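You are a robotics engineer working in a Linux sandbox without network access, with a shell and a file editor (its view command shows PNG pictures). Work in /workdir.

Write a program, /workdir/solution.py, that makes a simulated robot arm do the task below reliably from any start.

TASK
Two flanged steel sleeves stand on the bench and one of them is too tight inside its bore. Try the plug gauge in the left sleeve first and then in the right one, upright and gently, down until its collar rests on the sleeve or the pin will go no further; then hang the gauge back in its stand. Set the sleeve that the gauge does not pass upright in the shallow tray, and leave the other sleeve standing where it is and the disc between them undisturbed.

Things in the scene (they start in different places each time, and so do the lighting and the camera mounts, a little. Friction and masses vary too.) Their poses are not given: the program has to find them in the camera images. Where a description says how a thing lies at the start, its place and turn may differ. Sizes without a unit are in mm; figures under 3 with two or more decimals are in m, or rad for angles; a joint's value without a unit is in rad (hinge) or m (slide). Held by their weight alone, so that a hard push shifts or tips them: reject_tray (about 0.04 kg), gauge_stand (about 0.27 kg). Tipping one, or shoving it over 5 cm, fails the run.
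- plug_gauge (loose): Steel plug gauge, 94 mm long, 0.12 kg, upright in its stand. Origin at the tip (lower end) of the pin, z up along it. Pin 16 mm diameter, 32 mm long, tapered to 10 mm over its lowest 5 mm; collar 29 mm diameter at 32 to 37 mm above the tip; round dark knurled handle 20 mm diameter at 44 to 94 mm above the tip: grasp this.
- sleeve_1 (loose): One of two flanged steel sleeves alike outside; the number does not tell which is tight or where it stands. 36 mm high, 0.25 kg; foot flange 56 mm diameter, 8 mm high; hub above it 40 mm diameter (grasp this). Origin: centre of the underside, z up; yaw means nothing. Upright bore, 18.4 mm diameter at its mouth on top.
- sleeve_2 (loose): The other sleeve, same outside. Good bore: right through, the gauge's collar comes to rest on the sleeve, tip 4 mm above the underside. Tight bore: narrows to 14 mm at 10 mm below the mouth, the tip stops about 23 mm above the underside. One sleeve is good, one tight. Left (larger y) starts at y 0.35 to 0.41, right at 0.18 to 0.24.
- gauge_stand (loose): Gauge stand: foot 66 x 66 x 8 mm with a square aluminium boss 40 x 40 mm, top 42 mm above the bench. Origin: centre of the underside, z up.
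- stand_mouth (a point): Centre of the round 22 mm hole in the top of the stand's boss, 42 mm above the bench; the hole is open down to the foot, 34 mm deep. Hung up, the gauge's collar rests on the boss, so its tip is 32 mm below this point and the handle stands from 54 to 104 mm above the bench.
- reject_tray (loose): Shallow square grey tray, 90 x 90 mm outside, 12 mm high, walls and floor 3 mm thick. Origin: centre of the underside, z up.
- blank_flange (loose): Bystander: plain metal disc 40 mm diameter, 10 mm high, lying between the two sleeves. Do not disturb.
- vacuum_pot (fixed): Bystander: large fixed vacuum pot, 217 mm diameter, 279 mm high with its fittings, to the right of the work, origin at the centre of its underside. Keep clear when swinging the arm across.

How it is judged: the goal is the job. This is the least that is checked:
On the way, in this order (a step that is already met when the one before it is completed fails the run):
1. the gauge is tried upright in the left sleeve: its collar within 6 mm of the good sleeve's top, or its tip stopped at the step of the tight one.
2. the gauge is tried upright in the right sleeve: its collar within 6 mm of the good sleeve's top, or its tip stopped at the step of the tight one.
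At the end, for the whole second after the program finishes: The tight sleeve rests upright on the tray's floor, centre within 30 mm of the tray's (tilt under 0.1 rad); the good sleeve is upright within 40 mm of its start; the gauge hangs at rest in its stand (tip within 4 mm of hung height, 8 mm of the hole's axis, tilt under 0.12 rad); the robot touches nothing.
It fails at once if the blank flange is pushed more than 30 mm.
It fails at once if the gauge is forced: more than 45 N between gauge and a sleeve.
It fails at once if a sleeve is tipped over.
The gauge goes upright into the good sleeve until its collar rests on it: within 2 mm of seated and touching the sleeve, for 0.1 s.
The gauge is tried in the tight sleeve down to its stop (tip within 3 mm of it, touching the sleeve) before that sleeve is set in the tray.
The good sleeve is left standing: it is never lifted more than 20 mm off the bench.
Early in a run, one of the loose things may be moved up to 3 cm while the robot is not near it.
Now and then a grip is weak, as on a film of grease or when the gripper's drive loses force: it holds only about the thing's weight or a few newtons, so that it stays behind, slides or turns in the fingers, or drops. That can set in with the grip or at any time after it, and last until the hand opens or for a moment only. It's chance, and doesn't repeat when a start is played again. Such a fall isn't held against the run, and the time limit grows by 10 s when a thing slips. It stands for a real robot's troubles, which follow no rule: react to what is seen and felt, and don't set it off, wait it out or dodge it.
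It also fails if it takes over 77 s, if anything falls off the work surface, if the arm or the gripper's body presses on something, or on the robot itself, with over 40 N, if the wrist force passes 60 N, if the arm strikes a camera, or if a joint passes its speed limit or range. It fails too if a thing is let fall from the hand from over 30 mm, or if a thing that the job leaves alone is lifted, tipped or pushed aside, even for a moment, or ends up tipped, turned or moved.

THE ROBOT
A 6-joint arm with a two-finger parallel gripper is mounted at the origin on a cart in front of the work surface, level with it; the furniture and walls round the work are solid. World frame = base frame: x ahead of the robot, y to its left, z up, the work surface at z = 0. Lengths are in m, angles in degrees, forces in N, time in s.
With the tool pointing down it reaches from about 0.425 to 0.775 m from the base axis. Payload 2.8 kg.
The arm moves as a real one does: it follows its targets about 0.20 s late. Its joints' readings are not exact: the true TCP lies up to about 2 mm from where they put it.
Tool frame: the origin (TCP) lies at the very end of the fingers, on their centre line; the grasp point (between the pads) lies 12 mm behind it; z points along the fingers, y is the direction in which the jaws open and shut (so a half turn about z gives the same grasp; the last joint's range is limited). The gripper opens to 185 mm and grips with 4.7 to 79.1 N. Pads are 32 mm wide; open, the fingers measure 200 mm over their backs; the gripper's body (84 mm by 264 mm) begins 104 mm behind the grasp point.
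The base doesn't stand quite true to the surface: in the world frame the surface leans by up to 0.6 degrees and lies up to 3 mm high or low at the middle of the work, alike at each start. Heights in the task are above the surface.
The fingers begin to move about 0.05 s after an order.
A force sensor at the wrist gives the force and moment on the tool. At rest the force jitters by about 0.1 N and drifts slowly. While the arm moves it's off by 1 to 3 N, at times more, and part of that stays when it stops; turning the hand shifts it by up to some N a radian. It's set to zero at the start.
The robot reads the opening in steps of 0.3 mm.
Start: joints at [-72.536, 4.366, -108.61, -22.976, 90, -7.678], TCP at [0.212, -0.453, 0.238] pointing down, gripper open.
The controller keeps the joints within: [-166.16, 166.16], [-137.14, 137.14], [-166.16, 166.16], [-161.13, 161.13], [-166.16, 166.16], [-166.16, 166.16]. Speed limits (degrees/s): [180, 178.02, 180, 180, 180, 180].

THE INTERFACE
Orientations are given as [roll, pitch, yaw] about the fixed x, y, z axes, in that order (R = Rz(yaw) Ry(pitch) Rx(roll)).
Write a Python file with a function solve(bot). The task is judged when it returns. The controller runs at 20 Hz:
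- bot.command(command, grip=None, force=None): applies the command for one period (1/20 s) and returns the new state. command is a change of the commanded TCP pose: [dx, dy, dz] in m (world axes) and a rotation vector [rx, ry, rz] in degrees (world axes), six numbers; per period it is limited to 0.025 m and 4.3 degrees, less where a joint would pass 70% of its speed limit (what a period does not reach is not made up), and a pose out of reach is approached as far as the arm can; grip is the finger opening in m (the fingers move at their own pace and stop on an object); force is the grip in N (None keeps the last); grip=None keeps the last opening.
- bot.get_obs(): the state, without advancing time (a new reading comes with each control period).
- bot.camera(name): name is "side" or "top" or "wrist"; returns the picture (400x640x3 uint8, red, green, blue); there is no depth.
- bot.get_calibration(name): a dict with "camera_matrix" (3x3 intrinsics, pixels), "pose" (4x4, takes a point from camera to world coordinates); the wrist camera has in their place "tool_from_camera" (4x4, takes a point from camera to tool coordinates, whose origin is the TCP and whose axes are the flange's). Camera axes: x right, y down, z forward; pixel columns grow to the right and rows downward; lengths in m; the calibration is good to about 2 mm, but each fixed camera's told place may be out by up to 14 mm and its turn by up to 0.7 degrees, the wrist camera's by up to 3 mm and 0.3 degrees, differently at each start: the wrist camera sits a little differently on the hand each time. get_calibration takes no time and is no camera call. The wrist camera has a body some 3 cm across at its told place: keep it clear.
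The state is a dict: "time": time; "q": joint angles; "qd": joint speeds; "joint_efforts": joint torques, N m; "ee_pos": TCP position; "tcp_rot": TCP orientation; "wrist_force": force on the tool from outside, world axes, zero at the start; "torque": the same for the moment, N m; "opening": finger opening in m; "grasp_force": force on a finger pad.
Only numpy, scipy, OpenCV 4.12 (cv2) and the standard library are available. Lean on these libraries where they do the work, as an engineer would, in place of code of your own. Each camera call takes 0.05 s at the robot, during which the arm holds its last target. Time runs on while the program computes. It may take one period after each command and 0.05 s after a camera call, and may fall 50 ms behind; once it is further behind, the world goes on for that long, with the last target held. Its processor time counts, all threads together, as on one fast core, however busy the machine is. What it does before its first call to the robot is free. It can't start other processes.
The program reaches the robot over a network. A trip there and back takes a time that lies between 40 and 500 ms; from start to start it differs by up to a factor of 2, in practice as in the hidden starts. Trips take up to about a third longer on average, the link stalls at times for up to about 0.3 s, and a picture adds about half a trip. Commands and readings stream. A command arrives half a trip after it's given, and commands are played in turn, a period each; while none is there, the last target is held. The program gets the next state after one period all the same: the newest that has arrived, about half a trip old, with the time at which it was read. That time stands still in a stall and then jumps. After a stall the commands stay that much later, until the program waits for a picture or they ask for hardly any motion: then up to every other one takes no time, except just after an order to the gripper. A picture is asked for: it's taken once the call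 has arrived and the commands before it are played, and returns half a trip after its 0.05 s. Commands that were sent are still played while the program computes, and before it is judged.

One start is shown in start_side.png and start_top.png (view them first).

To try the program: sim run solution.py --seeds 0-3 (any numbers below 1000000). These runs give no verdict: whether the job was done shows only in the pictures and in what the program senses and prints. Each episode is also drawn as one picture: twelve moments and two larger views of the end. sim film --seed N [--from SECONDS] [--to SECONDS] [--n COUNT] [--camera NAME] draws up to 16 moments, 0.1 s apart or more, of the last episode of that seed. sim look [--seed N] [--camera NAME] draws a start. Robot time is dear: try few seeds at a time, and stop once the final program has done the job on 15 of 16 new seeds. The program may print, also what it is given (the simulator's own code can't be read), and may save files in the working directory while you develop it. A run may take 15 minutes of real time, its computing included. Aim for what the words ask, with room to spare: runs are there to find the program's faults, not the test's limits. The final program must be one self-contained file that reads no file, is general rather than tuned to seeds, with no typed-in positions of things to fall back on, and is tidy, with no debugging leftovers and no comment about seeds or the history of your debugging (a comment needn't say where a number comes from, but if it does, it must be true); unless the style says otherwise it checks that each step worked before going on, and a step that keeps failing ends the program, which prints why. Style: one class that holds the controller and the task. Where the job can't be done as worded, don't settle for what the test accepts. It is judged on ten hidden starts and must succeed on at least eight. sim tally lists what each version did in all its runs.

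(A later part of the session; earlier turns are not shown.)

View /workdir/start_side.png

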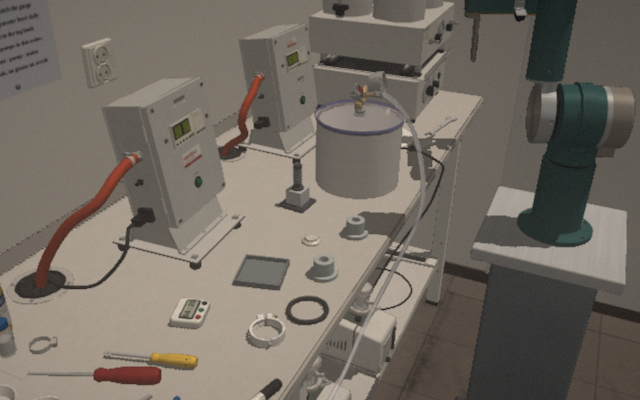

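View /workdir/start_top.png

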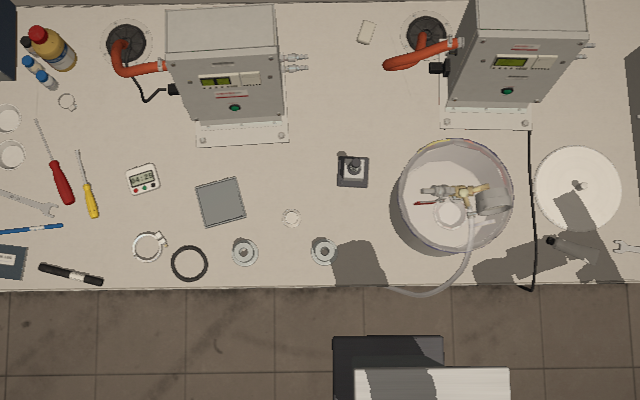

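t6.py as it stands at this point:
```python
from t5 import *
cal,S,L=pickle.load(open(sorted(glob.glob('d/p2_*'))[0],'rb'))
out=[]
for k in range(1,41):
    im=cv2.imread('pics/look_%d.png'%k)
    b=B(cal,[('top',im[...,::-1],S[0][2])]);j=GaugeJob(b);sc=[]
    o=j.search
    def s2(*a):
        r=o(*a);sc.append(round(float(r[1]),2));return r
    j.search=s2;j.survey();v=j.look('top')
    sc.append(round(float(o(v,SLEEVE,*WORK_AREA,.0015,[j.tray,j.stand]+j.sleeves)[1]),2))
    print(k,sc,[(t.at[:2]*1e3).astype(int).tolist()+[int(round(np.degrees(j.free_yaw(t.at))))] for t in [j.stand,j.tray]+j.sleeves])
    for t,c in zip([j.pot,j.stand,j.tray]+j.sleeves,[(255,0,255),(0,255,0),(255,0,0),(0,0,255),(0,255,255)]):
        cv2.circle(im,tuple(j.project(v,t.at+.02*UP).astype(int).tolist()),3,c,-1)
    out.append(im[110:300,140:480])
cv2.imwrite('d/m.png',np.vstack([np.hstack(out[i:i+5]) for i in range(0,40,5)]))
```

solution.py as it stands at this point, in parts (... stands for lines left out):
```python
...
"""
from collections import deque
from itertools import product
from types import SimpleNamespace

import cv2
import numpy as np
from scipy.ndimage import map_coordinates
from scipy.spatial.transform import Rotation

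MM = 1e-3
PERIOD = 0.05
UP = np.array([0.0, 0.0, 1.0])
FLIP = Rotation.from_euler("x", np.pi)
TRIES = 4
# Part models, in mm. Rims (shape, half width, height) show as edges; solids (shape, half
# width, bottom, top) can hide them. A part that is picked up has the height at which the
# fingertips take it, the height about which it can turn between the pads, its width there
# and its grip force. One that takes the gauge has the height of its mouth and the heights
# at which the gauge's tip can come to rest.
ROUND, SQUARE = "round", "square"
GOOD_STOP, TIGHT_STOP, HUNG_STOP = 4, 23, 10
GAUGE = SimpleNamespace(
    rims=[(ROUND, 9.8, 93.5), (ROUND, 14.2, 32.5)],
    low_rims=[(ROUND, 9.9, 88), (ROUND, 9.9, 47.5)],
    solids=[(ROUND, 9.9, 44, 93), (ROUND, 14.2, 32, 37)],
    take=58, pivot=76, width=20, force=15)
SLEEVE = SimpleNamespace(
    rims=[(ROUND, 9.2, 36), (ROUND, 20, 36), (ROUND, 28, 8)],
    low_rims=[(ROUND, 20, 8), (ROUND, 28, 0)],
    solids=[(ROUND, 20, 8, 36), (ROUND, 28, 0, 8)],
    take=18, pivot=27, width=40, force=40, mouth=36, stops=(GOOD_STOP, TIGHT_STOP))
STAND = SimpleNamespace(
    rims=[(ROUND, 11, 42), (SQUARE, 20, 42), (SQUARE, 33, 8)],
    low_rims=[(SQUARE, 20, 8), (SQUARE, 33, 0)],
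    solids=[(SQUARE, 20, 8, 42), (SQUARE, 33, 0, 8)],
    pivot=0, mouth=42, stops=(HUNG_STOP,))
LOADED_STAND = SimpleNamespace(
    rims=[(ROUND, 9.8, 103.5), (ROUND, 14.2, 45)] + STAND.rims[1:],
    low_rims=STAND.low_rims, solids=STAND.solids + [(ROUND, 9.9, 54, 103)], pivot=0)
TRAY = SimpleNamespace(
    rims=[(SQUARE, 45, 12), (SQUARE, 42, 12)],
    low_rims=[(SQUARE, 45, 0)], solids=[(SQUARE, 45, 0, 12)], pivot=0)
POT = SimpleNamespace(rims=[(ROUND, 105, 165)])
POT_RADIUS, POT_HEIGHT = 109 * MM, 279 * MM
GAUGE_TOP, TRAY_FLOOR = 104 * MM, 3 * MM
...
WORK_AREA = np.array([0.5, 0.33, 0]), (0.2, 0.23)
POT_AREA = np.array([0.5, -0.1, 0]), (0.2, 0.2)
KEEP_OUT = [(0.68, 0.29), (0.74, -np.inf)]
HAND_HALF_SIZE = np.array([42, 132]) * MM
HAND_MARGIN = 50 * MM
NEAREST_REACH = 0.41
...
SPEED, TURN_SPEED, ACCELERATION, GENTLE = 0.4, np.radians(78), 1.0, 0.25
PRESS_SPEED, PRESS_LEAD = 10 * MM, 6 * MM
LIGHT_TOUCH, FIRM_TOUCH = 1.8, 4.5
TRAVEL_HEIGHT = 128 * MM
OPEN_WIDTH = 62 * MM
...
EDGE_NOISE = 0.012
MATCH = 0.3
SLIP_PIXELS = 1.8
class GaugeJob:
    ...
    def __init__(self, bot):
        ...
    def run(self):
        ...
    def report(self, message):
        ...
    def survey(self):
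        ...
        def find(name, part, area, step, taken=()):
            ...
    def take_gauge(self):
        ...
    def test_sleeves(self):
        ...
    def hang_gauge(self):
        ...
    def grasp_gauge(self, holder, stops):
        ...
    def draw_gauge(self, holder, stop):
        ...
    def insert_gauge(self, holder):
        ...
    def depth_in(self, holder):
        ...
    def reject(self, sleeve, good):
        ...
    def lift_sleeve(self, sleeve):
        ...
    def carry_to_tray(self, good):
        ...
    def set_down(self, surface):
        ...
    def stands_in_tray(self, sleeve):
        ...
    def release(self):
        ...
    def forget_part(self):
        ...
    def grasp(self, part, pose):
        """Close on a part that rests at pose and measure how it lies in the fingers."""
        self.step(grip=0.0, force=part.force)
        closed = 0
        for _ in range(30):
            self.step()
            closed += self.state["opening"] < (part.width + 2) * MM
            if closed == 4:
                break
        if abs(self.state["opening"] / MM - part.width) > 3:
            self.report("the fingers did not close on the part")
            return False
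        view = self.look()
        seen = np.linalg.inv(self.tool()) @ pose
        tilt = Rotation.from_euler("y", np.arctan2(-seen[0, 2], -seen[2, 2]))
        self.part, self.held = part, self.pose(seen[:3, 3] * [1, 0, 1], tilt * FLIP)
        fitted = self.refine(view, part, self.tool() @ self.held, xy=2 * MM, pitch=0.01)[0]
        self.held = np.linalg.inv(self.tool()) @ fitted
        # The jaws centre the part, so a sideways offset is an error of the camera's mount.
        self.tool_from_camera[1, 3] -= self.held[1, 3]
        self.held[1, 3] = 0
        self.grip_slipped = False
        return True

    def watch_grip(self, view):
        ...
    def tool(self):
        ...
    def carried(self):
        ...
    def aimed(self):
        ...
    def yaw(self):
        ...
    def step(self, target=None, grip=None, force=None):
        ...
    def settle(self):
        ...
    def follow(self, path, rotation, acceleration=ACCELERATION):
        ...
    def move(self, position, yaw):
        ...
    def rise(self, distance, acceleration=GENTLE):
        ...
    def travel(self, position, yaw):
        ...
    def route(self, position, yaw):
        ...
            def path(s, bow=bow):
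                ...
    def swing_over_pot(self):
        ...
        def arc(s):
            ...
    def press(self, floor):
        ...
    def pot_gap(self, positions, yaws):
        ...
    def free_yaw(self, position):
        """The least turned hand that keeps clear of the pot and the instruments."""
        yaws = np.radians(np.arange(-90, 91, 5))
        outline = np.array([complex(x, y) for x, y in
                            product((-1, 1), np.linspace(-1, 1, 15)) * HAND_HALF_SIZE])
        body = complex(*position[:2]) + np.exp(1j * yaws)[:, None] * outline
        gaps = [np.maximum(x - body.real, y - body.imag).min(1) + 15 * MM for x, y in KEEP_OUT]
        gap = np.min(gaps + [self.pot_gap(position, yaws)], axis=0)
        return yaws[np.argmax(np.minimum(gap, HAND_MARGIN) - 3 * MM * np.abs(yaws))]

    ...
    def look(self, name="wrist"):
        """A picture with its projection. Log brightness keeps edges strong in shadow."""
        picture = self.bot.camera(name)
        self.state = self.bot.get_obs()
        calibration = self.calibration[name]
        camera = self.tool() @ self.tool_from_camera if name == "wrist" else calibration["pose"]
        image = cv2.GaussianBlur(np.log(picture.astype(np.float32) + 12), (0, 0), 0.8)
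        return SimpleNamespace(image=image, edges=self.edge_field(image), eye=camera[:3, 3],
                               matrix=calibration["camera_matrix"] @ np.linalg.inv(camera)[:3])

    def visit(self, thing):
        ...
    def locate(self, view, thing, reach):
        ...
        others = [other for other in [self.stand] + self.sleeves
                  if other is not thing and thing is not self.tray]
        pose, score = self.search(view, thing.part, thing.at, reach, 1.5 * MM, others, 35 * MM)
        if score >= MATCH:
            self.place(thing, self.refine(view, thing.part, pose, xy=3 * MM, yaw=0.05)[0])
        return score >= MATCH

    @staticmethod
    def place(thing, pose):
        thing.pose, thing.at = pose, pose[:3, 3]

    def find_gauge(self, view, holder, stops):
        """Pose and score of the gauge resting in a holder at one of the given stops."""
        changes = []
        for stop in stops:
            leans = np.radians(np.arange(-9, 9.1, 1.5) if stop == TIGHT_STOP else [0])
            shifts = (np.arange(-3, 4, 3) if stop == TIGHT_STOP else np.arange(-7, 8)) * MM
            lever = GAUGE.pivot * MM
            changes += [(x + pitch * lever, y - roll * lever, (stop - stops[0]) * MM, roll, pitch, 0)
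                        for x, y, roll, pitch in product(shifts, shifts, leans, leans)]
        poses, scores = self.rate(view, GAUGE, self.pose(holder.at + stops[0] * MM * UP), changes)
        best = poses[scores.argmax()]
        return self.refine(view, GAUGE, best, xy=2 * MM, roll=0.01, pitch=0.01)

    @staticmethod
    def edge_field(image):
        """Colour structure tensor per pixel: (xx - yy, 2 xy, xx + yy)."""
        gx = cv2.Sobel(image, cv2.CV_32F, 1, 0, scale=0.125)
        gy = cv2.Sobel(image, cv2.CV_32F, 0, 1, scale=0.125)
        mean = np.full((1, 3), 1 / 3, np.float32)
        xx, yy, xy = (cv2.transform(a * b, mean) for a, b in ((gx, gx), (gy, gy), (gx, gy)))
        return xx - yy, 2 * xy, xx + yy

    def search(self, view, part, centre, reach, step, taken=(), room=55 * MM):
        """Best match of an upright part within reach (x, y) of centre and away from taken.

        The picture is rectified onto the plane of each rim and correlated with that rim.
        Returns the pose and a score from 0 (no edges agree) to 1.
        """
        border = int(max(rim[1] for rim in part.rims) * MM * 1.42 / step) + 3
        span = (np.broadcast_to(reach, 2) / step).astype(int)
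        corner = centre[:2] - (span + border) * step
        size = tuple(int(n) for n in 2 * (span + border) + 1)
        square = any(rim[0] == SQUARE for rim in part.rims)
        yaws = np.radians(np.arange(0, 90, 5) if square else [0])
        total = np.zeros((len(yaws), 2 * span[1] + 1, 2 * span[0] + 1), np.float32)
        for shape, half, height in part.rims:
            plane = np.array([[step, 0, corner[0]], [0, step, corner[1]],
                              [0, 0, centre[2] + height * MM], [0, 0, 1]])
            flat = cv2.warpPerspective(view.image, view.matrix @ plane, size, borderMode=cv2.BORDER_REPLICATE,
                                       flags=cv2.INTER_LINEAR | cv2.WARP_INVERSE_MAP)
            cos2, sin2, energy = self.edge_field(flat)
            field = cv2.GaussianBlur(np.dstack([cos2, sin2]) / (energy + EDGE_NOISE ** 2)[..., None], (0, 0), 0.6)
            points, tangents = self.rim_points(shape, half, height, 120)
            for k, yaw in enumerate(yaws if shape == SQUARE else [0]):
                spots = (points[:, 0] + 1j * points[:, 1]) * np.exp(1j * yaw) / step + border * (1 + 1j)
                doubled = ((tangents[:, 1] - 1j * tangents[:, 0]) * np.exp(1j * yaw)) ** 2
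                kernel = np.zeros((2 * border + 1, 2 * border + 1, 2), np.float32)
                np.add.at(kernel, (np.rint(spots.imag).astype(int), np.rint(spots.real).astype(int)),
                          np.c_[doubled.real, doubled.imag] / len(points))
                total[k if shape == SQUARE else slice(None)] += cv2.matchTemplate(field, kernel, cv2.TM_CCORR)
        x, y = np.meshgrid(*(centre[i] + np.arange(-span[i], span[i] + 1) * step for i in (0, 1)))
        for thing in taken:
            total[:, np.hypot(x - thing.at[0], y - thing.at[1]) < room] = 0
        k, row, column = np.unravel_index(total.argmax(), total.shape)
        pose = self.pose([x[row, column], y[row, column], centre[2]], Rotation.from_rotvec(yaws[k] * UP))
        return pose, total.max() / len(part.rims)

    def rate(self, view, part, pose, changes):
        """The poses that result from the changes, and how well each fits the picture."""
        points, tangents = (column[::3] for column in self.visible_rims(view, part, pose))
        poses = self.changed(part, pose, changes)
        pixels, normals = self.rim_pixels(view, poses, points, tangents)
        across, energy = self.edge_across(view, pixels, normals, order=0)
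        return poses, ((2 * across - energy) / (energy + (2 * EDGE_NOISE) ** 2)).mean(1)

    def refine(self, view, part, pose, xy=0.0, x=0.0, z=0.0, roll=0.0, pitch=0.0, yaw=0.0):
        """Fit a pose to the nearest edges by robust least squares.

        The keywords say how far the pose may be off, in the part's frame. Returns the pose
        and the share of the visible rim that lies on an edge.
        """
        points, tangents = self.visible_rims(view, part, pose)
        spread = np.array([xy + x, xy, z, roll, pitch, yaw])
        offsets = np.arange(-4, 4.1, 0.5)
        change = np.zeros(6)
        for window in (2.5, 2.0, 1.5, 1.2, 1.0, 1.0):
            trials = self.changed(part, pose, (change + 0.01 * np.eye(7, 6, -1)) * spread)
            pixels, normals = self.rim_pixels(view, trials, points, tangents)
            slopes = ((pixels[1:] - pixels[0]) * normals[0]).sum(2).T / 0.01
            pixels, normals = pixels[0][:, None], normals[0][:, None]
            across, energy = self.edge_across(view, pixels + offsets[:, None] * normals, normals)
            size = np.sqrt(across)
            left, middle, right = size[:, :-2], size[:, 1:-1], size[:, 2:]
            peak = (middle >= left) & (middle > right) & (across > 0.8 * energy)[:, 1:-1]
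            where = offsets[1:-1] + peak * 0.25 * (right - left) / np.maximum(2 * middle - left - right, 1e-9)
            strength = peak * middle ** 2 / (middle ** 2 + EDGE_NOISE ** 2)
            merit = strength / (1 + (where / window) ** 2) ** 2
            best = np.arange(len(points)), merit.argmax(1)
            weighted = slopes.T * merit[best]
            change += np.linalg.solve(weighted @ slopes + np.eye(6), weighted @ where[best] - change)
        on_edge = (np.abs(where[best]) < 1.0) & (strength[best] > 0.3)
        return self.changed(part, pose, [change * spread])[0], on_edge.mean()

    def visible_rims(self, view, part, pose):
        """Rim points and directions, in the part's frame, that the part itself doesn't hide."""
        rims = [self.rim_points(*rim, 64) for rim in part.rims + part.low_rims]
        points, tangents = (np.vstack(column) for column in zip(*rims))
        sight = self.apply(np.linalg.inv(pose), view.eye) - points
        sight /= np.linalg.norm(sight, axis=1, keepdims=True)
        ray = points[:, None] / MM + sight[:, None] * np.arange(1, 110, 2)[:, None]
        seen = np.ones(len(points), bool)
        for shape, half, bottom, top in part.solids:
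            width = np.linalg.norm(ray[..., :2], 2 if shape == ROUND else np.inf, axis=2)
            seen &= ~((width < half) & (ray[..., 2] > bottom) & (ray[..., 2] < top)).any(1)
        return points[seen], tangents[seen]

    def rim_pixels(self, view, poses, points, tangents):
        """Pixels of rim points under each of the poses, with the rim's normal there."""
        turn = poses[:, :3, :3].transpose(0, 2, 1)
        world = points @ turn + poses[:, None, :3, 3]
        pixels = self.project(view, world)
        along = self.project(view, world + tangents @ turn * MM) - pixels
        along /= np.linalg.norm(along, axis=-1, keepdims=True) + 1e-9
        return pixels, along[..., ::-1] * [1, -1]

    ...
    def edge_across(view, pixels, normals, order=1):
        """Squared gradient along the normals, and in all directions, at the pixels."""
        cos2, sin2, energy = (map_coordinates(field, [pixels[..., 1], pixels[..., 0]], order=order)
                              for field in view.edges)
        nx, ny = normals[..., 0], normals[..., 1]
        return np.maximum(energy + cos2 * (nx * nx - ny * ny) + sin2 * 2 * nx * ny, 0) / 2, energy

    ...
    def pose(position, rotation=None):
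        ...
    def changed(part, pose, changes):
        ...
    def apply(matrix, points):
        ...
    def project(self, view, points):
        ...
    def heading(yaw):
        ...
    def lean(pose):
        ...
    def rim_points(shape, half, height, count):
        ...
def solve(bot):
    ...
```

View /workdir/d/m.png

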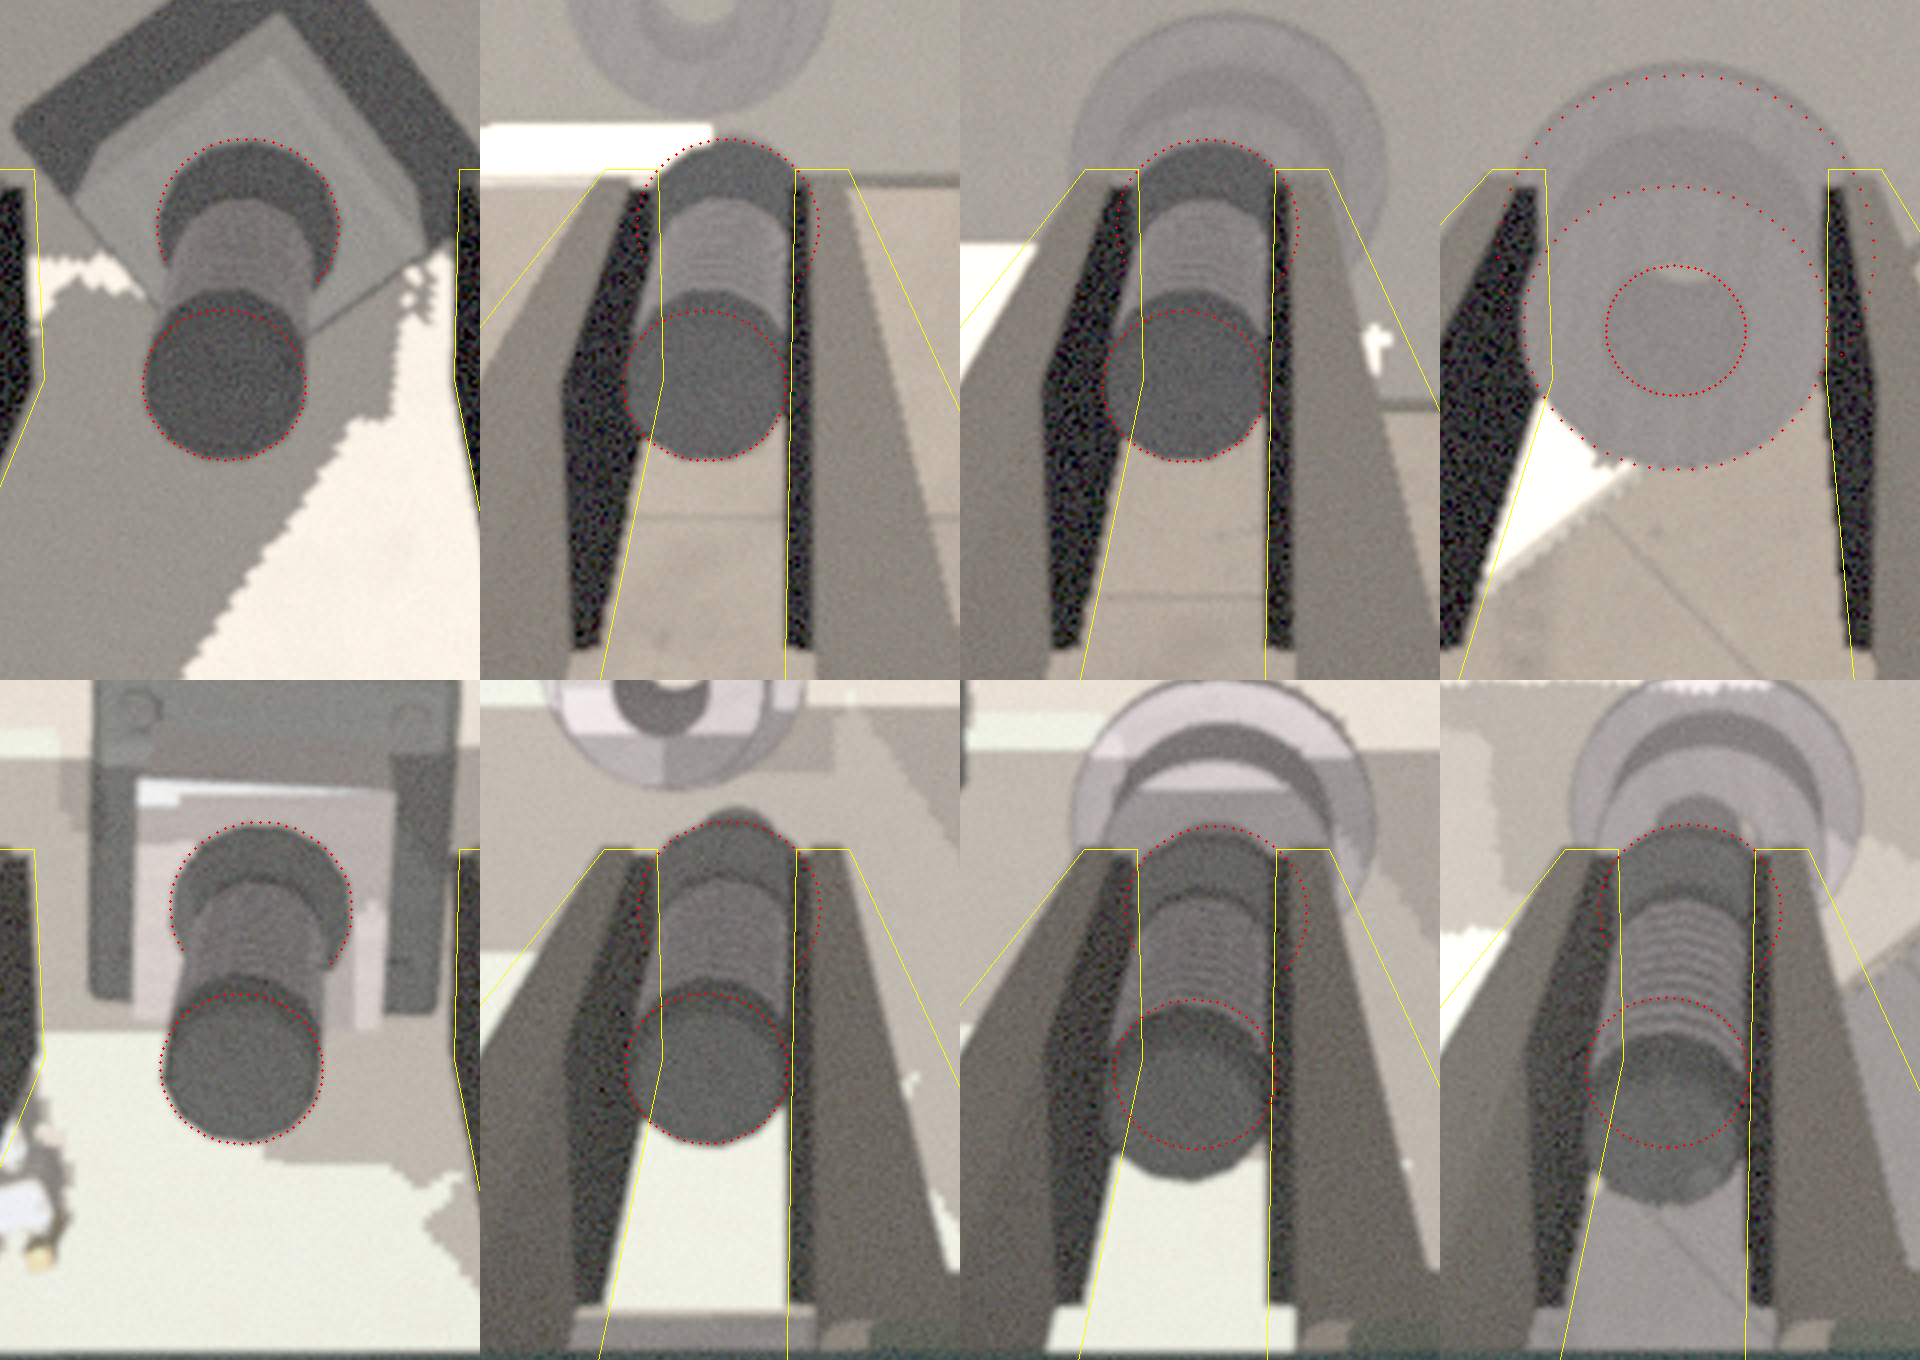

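```bash
cd /workdir; cat > ed.py <<'E'
import sys
def rep(*pairs):
    s=open('solution.py').read()
    for a,b in zip(pairs[::2],pairs[1::2]):
        assert s.count(a)==1,(s.count(a),a)
        s=s.replace(a,b)
    open('solution.py','w').write(s)
def between(a,b,new):
    s=open('solution.py').read()
    i=s.index(a);j=s.index(b,i)
    open('solution.py','w').write(s[:i]+new+s[j:])
E
python3 - <<'E'
from ed import *
rep('''        outline = np.array([complex(x, y) for x, y in
                            product((-1, 1), np.linspace(-1, 1, 15)) * HAND_HALF_SIZE])
''','''        outline = np.array(list(product((-1, 1), np.linspace(-1, 1, 15)))) * HAND_HALF_SIZE @ [1, 1j]
''','from scipy.ndimage','from scipy import fft\nfrom scipy.ndimage',
'''GAUGE = SimpleNamespace(
    rims=[(ROUND, 9.8, 93.5), (ROUND, 14.2, 32.5)],
    low_rims=[(ROUND, 9.9, 88), (ROUND, 9.9, 47.5)],
''','''GAUGE = SimpleNamespace(
    rims=[(ROUND, 9.8, 93.5), (ROUND, 14.2, 32.5)],
    low_rims=[(ROUND, 9.9, 88), (ROUND, 9.9, 47.5)],
    brighter_outside=(1, 1, 1, -1),
''',
'''        return SimpleNamespace(image=image, edges=self.edge_field(image), eye=camera[:3, 3],
''','''        grey = cv2.GaussianBlur(image.mean(2), (0, 0), 1.0)
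        slopes = [cv2.Sobel(grey, cv2.CV_32F, *order, scale=0.125) for order in ((1, 0), (0, 1))]
        return SimpleNamespace(image=image, edges=self.edge_field(image), slopes=slopes, eye=camera[:3, 3],
''')
between('        size = tuple(int(n)','        x, y = np.meshgrid','''        size = [fft.next_fast_len(int(n)) for n in 2 * (span + border) + 1]
        square = any(rim[0] == SQUARE for rim in part.rims)
        yaws = np.radians(np.arange(0, 90, 5) if square else [0])
        spectrum = np.zeros((len(yaws), size[1], size[0]), np.complex64)
        for shape, half, height in part.rims:
            plane = np.array([[step, 0, corner[0]], [0, step, corner[1]],
                              [0, 0, centre[2] + height * MM], [0, 0, 1]])
            flat = cv2.warpPerspective(view.image, view.matrix @ plane, size, borderMode=cv2.BORDER_REPLICATE,
                                       flags=cv2.INTER_LINEAR | cv2.WARP_INVERSE_MAP)
            cos2, sin2, energy = self.edge_field(flat)
            cos2, sin2 = (cv2.GaussianBlur(f / (energy + EDGE_NOISE ** 2), (0, 0), 0.6) for f in (cos2, sin2))
            points, tangents = self.rim_points(shape, half, height, 120)
            turns = np.exp(1j * (yaws if shape == SQUARE else yaws[:1]))[:, None]
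            spots = np.rint(points[:, :2] @ [1, 1j] * turns / step) + border * (1 + 1j)
            kernels = np.zeros((len(turns), size[1], size[0]), np.complex64)
            np.add.at(kernels, (np.arange(len(turns))[:, None], spots.imag.astype(int), spots.real.astype(int)),
                      -(tangents[:, :2] @ [1, 1j] * turns) ** 2 / len(points))
            spectrum += fft.fft2(cos2 + 1j * sin2) * fft.fft2(kernels).conj()
        total = fft.ifft2(spectrum).real[:, :2 * span[1] + 1, :2 * span[0] + 1]
''')
rep('''        points, tangents = (column[::3] for column in self.visible_rims(view, part, pose))
''','''        points, tangents, signs = (column[::3] for column in self.visible_rims(view, part, pose))
''','''        across, energy = self.edge_across(view, pixels, normals, order=0)
''','''        if signs.any():
            gx, gy = self.sample(view.slopes, pixels, order=0)
            outward = gx * normals[..., 0] + gy * normals[..., 1]
            return poses, (signs * outward / np.sqrt(gx * gx + gy * gy + (4 * EDGE_NOISE) ** 2)).mean(1)
        across, energy = self.edge_across(view, pixels, normals, order=0)
''','''        points, tangents = self.visible_rims(view, part, pose)
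''','''        points, tangents, signs = self.visible_rims(view, part, pose)
''','''            across, energy = self.edge_across(view, pixels + offsets[:, None] * normals, normals)
''','''            pixels = pixels + offsets[:, None] * normals
            across, energy = self.edge_across(view, pixels, normals)
            gx, gy = self.sample(view.slopes, pixels)
            likely = (across > 0.8 * energy) & (signs[:, None] * (gx * normals[..., 0] + gy * normals[..., 1]) >= 0)
''','(across > 0.8 * energy)[:, 1:-1]','likely[:, 1:-1]',
'''        """Rim points and directions, in the part's frame, that the part itself doesn't hide."""
''','''        """Rim points that the part itself doesn't hide, with directions and brighter sides."""
''','''        sight = self.apply(np.linalg.inv(pose), view.eye)''','''        signs = np.repeat(getattr(part, "brighter_outside", [0] * len(rims)), 64)
        sight = self.apply(np.linalg.inv(pose), view.eye)''',
'return points[seen], tangents[seen]','return points[seen], tangents[seen], signs[seen]',
'along[..., ::-1] * [1, -1]','along[..., ::-1] * [-1, 1]',"with the rim's normal there","with the outward normal there",
'''    @staticmethod
    def edge_across(view,''','''    @staticmethod
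    def sample(fields, pixels, order=1):
        return [map_coordinates(field, [pixels[..., 1], pixels[..., 0]], order=order) for field in fields]

    def edge_across(self, view,''',
'''(map_coordinates(field, [pixels[..., 1], pixels[..., 0]], order=order)
                              for field in view.edges)''','self.sample(view.edges, pixels, order)',
'''        return self.refine(view, GAUGE, best, xy=2 * MM, roll=0.01, pitch=0.01)''',
'''        play = 0.02 if self.lean(best) > 0.01 else 0
        return self.refine(view, GAUGE, best, xy=2 * MM, roll=play, pitch=play)''',
'self.tool() @ self.held, xy=2 * MM, pitch=0.01)[0]','self.tool() @ self.held, xy=2 * MM)[0]')
E
python3 t5.py; python3 t6.py
```

View /workdir/d/m.png

```text
d/p2_17992166423.pkl
survey 0.913278341293335
0.042232513427734375 [551.  246.1   0. ]
[550.7 246.   -2.3]
gauge [549.9 245.5   7.7] 0.7516339869281046 0.0
gauge [549.2 246.1   7.7] 0.8289473684210527 0.0
[-1.   0.  57.8] 0.012165185994271481
2 False t 0.107 tip [550.3 244.9  10. ] held [-1.   0.  57.8] free [-1.8  0.  56. ] 1.5 0.59
  9.3 s  the part has slid 7 mm down in the fingers and leans 1 degrees
3 True t 0.096 tip [547.5 242.5  52.9] held [-3.8  0.  65.1] free [-1.9  0.  56.7] 1.3 0.59
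4 False t 0.090 tip [340.3 394.   54.7] held [-3.8  0.  65.1] free [-2.1 -0.  57. ] 1.4 0.57
    True [365.7 404.2  -2.3]
5 False t 0.087 tip [361.6 405.   35.9] held [-3.8  0.  65.1] free [-1.8  0.  57. ] 1.2 0.59
     [366.  404.   -2.3] 0.5714285714285714
6 False t 0.100 tip [365.7 408.5  -5.2] held [-3.8  0.  65.1] free [-2.6  0.  56.8] 1.7 0.59
     [366.7 405.   -2.3] 0.2982456140350877
7 False t 0.085 tip [355.8 241.7  54.5] held [-3.8  0.  65.1] free [-1.9  0.  57. ] 1.2 0.58
    True [356.5 235.7  -2.3]
8 False t 0.138 tip [355.  238.2  35.9] held [-3.8  0.  65.1] free [-1.8  0.  56.9] 1.2 0.59
     [355.8 235.9  -2.3] 0.48497854077253216
9 False t 0.101 tip [357.5 239.1  13.2] held [-3.8  0.  65.1] free [-2.8  0.  56.2] 2.1 0.59
     [358.1 236.3  -2.3] 0.45217391304347826
10 False t 0.088 tip [535.5 226.9  54.6] held [-3.8  0.  65.1] free [-1.9 -0.  56.6] 1.3 0.51
11 False t 0.085 tip [548.7 243.1   2.6] held [-3.8  0.  65.1] free [-2.1 -0.  56.1] 1.6 0.59
    True [353.5 233.9  -2.3]
[-0.3  0.  17.2] 0.012213349589115867
15 False t 0.214 held [-0.3  0.  17.2] free [ 0.4  0.  15.8] -0.6 0.66
16 False t 0.141 held [-0.3  0.  17.2] free [ 0.1  0.  16.6] 0.0 0.64
17 False t 0.150 held [-0.3  0.  17.2] free [ 0.3 -0.  16.2] -0.3 0.64
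d/p2_17992166613.pkl
survey 0.2530670166015625
0.03914189338684082 [522.1 480.5   0. ]
[521.8 480.6  -5.5]
gauge [521.  479.5   4.5] 0.6405228758169934 0.0
gauge [522.1 481.9   4.5] 0.7697368421052632 0.0
[-1.2  0.  57.4] 0.011922871599384105
2 False t 0.104 tip [520.9 480.1  10. ] held [-1.2  0.  57.4] free [-2.7  0.  57.8] 1.2 0.57
3 False t 0.095 tip [520.4 479.8  60.7] held [-1.2  0.  57.4] free [-1.2  0.  58.2] -0.1 0.54
4 False t 0.098 tip [456.7 383.8  61.9] held [-1.2  0.  57.4] free [-1.7  0.  57.7] 0.4 0.51
    True [481.4 399.6  -5.5]
5 False t 0.101 tip [479.6 400.1  43.1] held [-1.2  0.  57.4] free [-1.8  0.  58. ] 0.3 0.49
     [480.9 399.6  -5.5] 0.5930735930735931
 16.2 s  the part has slid -8 mm down in the fingers and leans 0 degrees
6 True t 0.095 tip [479.1 400.5  22.7] held [-1.5  0.  49.6] free [-1.7  0.  50. ] 0.1 0.46
     [480.9 400.3  -5.5] 0.6200873362445415
 18.6 s  the part has slid -0 mm down in the fingers and leans 4 degrees
7 True t 0.219 tip [340.3 243.2  69.8] held [ 3.2  0.  49.3] free [ 3.   0.  49.9] -4.0 0.46
    True [366.7 226.6  -5.5]
8 False t 0.089 tip [369.4 224.8  51.1] held [ 3.2  0.  49.3] free [ 3.3  0.  49.5] -4.1 0.5
     [366.7 226.2  -5.5] 0.5670995670995671
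 22.1 s  the part has slid -2 mm down in the fingers and leans 5 degrees
9 True t 0.093 tip [371.8 225.9  38.3] held [ 2.9  0.  47.1] free [ 2.7  0.  47.7] -4.3 0.46
     [367.5 225.7  -5.5] 0.4847161572052402
10 False t 0.090 tip [505.1 479.4  72.4] held [ 2.9  0.  47.1] free [ 2.   0.  48.6] -3.9 0.37
 31.1 s  the part has slid 2 mm down in the fingers and leans 3 degrees
11 True t 0.090 tip [523.6 480.7  11.8] held [ 0.9  0.  49.6] free [ 1.   0.  50.1] -3.2 0.54
    True [367.8 226.2  -5.5]
[-0.3  0.  16.9] 0.011898774932478656
15 False t 0.215 held [-0.3  0.  16.9] free [ 0.7 -0.  15.4] -0.8 0.77
16 False t 0.156 held [-0.3  0.  16.9] free [ 0.6  0.  15.8] -0.7 0.76
17 False t 0.190 held [-0.3  0.  16.9] free [ 0.8  0.  15.8] -0.9 0.67
1 [0.8, 0.81, 0.61, 0.62, 0.59, 0.41] [[570, 390, 0], [556, 280, 0], [470, 439, 0], [422, 205, -40]]
2 [0.78, 0.88, 0.64, 0.69, 0.61, 0.44] [[492, 394, 0], [590, 198, 30], [384, 309, 0], [470, 201, -55]]
3 [0.8, 0.79, 0.67, 0.56, 0.53, 0.41] [[550, 234, 25], [498, 430, 0], [368, 393, 0], [374, 226, -5]]
4 [0.81, 0.85, 0.6, 0.61, 0.57, 0.41] [[486, 486, 0], [463, 242, -45], [458, 390, 0], [333, 231, -5]]
5 [0.79, 0.92, 0.7, 0.67, 0.58, 0.42] [[548, 224, 35], [516, 394, 0], [390, 379, 0], [425, 178, -55]]
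6 [0.78, 0.86, 0.62, 0.55, 0.49, 0.43] [[558, 358, 0], [564, 184, 45], [476, 412, 0], [488, 277, 0]]
7 [0.8, 0.84, 0.68, 0.59, 0.55, 0.4] [[596, 202, 30], [498, 424, 0], [378, 411, 0], [386, 292, 0]]
8 [0.8, 0.92, 0.75, 0.64, 0.64, 0.42] [[586, 214, 25], [508, 474, 0], [456, 366, 0], [405, 181, -45]]
9 [0.78, 0.83, 0.72, 0.56, 0.53, 0.43] [[504, 426, 0], [504, 224, 40], [398, 381, 0], [395, 270, 0]]
10 [0.75, 0.79, 0.68, 0.64, 0.57, 0.42] [[562, 390, 0], [532, 214, 55], [396, 346, 0], [411, 213, -40]]
11 [0.8, 0.87, 0.71, 0.59, 0.51, 0.45] [[500, 398, 0], [514, 164, 50], [366, 339, 0], [375, 175, -40]]
12 [0.79, 0.84, 0.73, 0.61, 0.54, 0.42] [[596, 176, 30], [490, 426, 0], [383, 378, 0], [417, 192, -50]]
13 [0.76, 0.79, 0.65, 0.64, 0.61, 0.4] [[526, 162, 65], [516, 464, 0], [507, 346, 0], [462, 273, 0]]
14 [0.79, 0.81, 0.7, 0.67, 0.64, 0.39] [[566, 200, 30], [492, 348, 0], [363, 345, 0], [414, 156, -65]]
15 [0.79, 0.82, 0.65, 0.67, 0.47, 0.39] [[544, 420, 0], [534, 224, 30], [393, 355, 0], [399, 120, -65]]
16 [0.78, 0.86, 0.68, 0.54, 0.52, 0.43] [[542, 182, 50], [540, 414, 0], [392, 309, 0], [404, 153, -50]]
17 [0.78, 0.84, 0.66, 0.61, 0.55, 0.42] [[556, 218, 30], [556, 448, 0], [413, 370, 0], [429, 198, -40]]
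18 [0.79, 0.85, 0.7, 0.62, 0.53, 0.42] [[532, 392, 0], [538, 228, 30], [432, 403, 0], [453, 243, 5]]
19 [0.76, 0.83, 0.63, 0.64, 0.53, 0.42] [[532, 418, 0], [534, 202, 45], [434, 397, 0], [396, 264, 0]]
20 [0.75, 0.84, 0.68, 0.62, 0.61, 0.45] [[594, 210, 25], [542, 418, 0], [372, 390, 0], [444, 154, -75]]
21 [0.78, 0.83, 0.64, 0.69, 0.55, 0.41] [[532, 188, 50], [482, 442, 0], [399, 361, 0], [414, 222, -45]]
22 [0.78, 0.82, 0.68, 0.68, 0.61, 0.43] [[520, 390, 0], [512, 182, 50], [371, 367, 0], [375, 183, -40]]
23 [0.8, 0.8, 0.67, 0.67, 0.66, 0.46] [[500, 394, 0], [530, 228, 45], [396, 406, 0], [420, 307, 0]]
24 [0.75, 0.82, 0.66, 0.5, 0.46, 0.41] [[574, 166, 40], [476, 420, 0], [384, 307, 0], [465, 198, -50]]
25 [0.79, 0.84, 0.69, 0.66, 0.65, 0.47] [[546, 204, 45], [548, 362, 0], [381, 367, 0], [444, 144, -75]]
26 [0.78, 0.77, 0.72, 0.68, 0.63, 0.43] [[506, 416, 0], [510, 192, 55], [434, 328, 0], [372, 250, 0]]
27 [0.8, 0.85, 0.67, 0.61, 0.59, 0.43] [[546, 218, 45], [518, 454, 0], [419, 382, 0], [407, 285, 0]]
28 [0.81, 0.85, 0.7, 0.65, 0.62, 0.41] [[550, 280, 0], [526, 406, 0], [437, 382, 0], [435, 274, 0]]
29 [0.8, 0.76, 0.69, 0.62, 0.51, 0.42] [[498, 386, 0], [488, 236, 35], [375, 364, 0], [365, 205, -30]]
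30 [0.79, 0.91, 0.72, 0.66, 0.62, 0.43] [[602, 186, 25], [574, 380, 0], [463, 376, 0], [470, 198, -55]]
31 [0.81, 0.82, 0.64, 0.62, 0.61, 0.43] [[544, 366, 0], [564, 222, 35], [429, 306, 0], [455, 207, -55]]
32 [0.8, 0.85, 0.7, 0.61, 0.53, 0.42] [[544, 178, 50], [546, 386, 0], [432, 420, 0], [413, 220, -40]]
33 [0.82, 0.88, 0.68, 0.71, 0.64, 0.43] [[550, 202, 25], [514, 368, 0], [411, 399, 0], [434, 216, -45]]
34 [0.8, 0.84, 0.68, 0.64, 0.57, 0.43] [[596, 216, 20], [548, 460, 0], [435, 361, 0], [447, 228, -35]]
35 [0.76, 0.79, 0.63, 0.67, 0.59, 0.41] [[586, 220, 15], [474, 346, 0], [369, 393, 0], [428, 175, -60]]
36 [0.8, 0.83, 0.72, 0.61, 0.57, 0.42] [[450, 162, -65], [516, 378, 0], [413, 384, 0], [374, 240, 0]]
37 [0.77, 0.83, 0.69, 0.63, 0.5, 0.43] [[538, 172, 45], [516, 346, 0], [401, 349, 0], [371, 208, -25]]
38 [0.75, 0.88, 0.65, 0.62, 0.52, 0.41] [[520, 202, 40], [510, 422, 0], [450, 312, 0], [408, 186, -45]]
39 [0.8, 0.85, 0.66, 0.67, 0.61, 0.42] [[486, 396, 0], [576, 190, 35], [389, 333, 0], [426, 241, 0]]
40 [0.78, 0.82, 0.68, 0.74, 0.68, 0.43] [[526, 368, 0], [592, 134, 30], [434, 403, 0], [446, 189, -50]]
```

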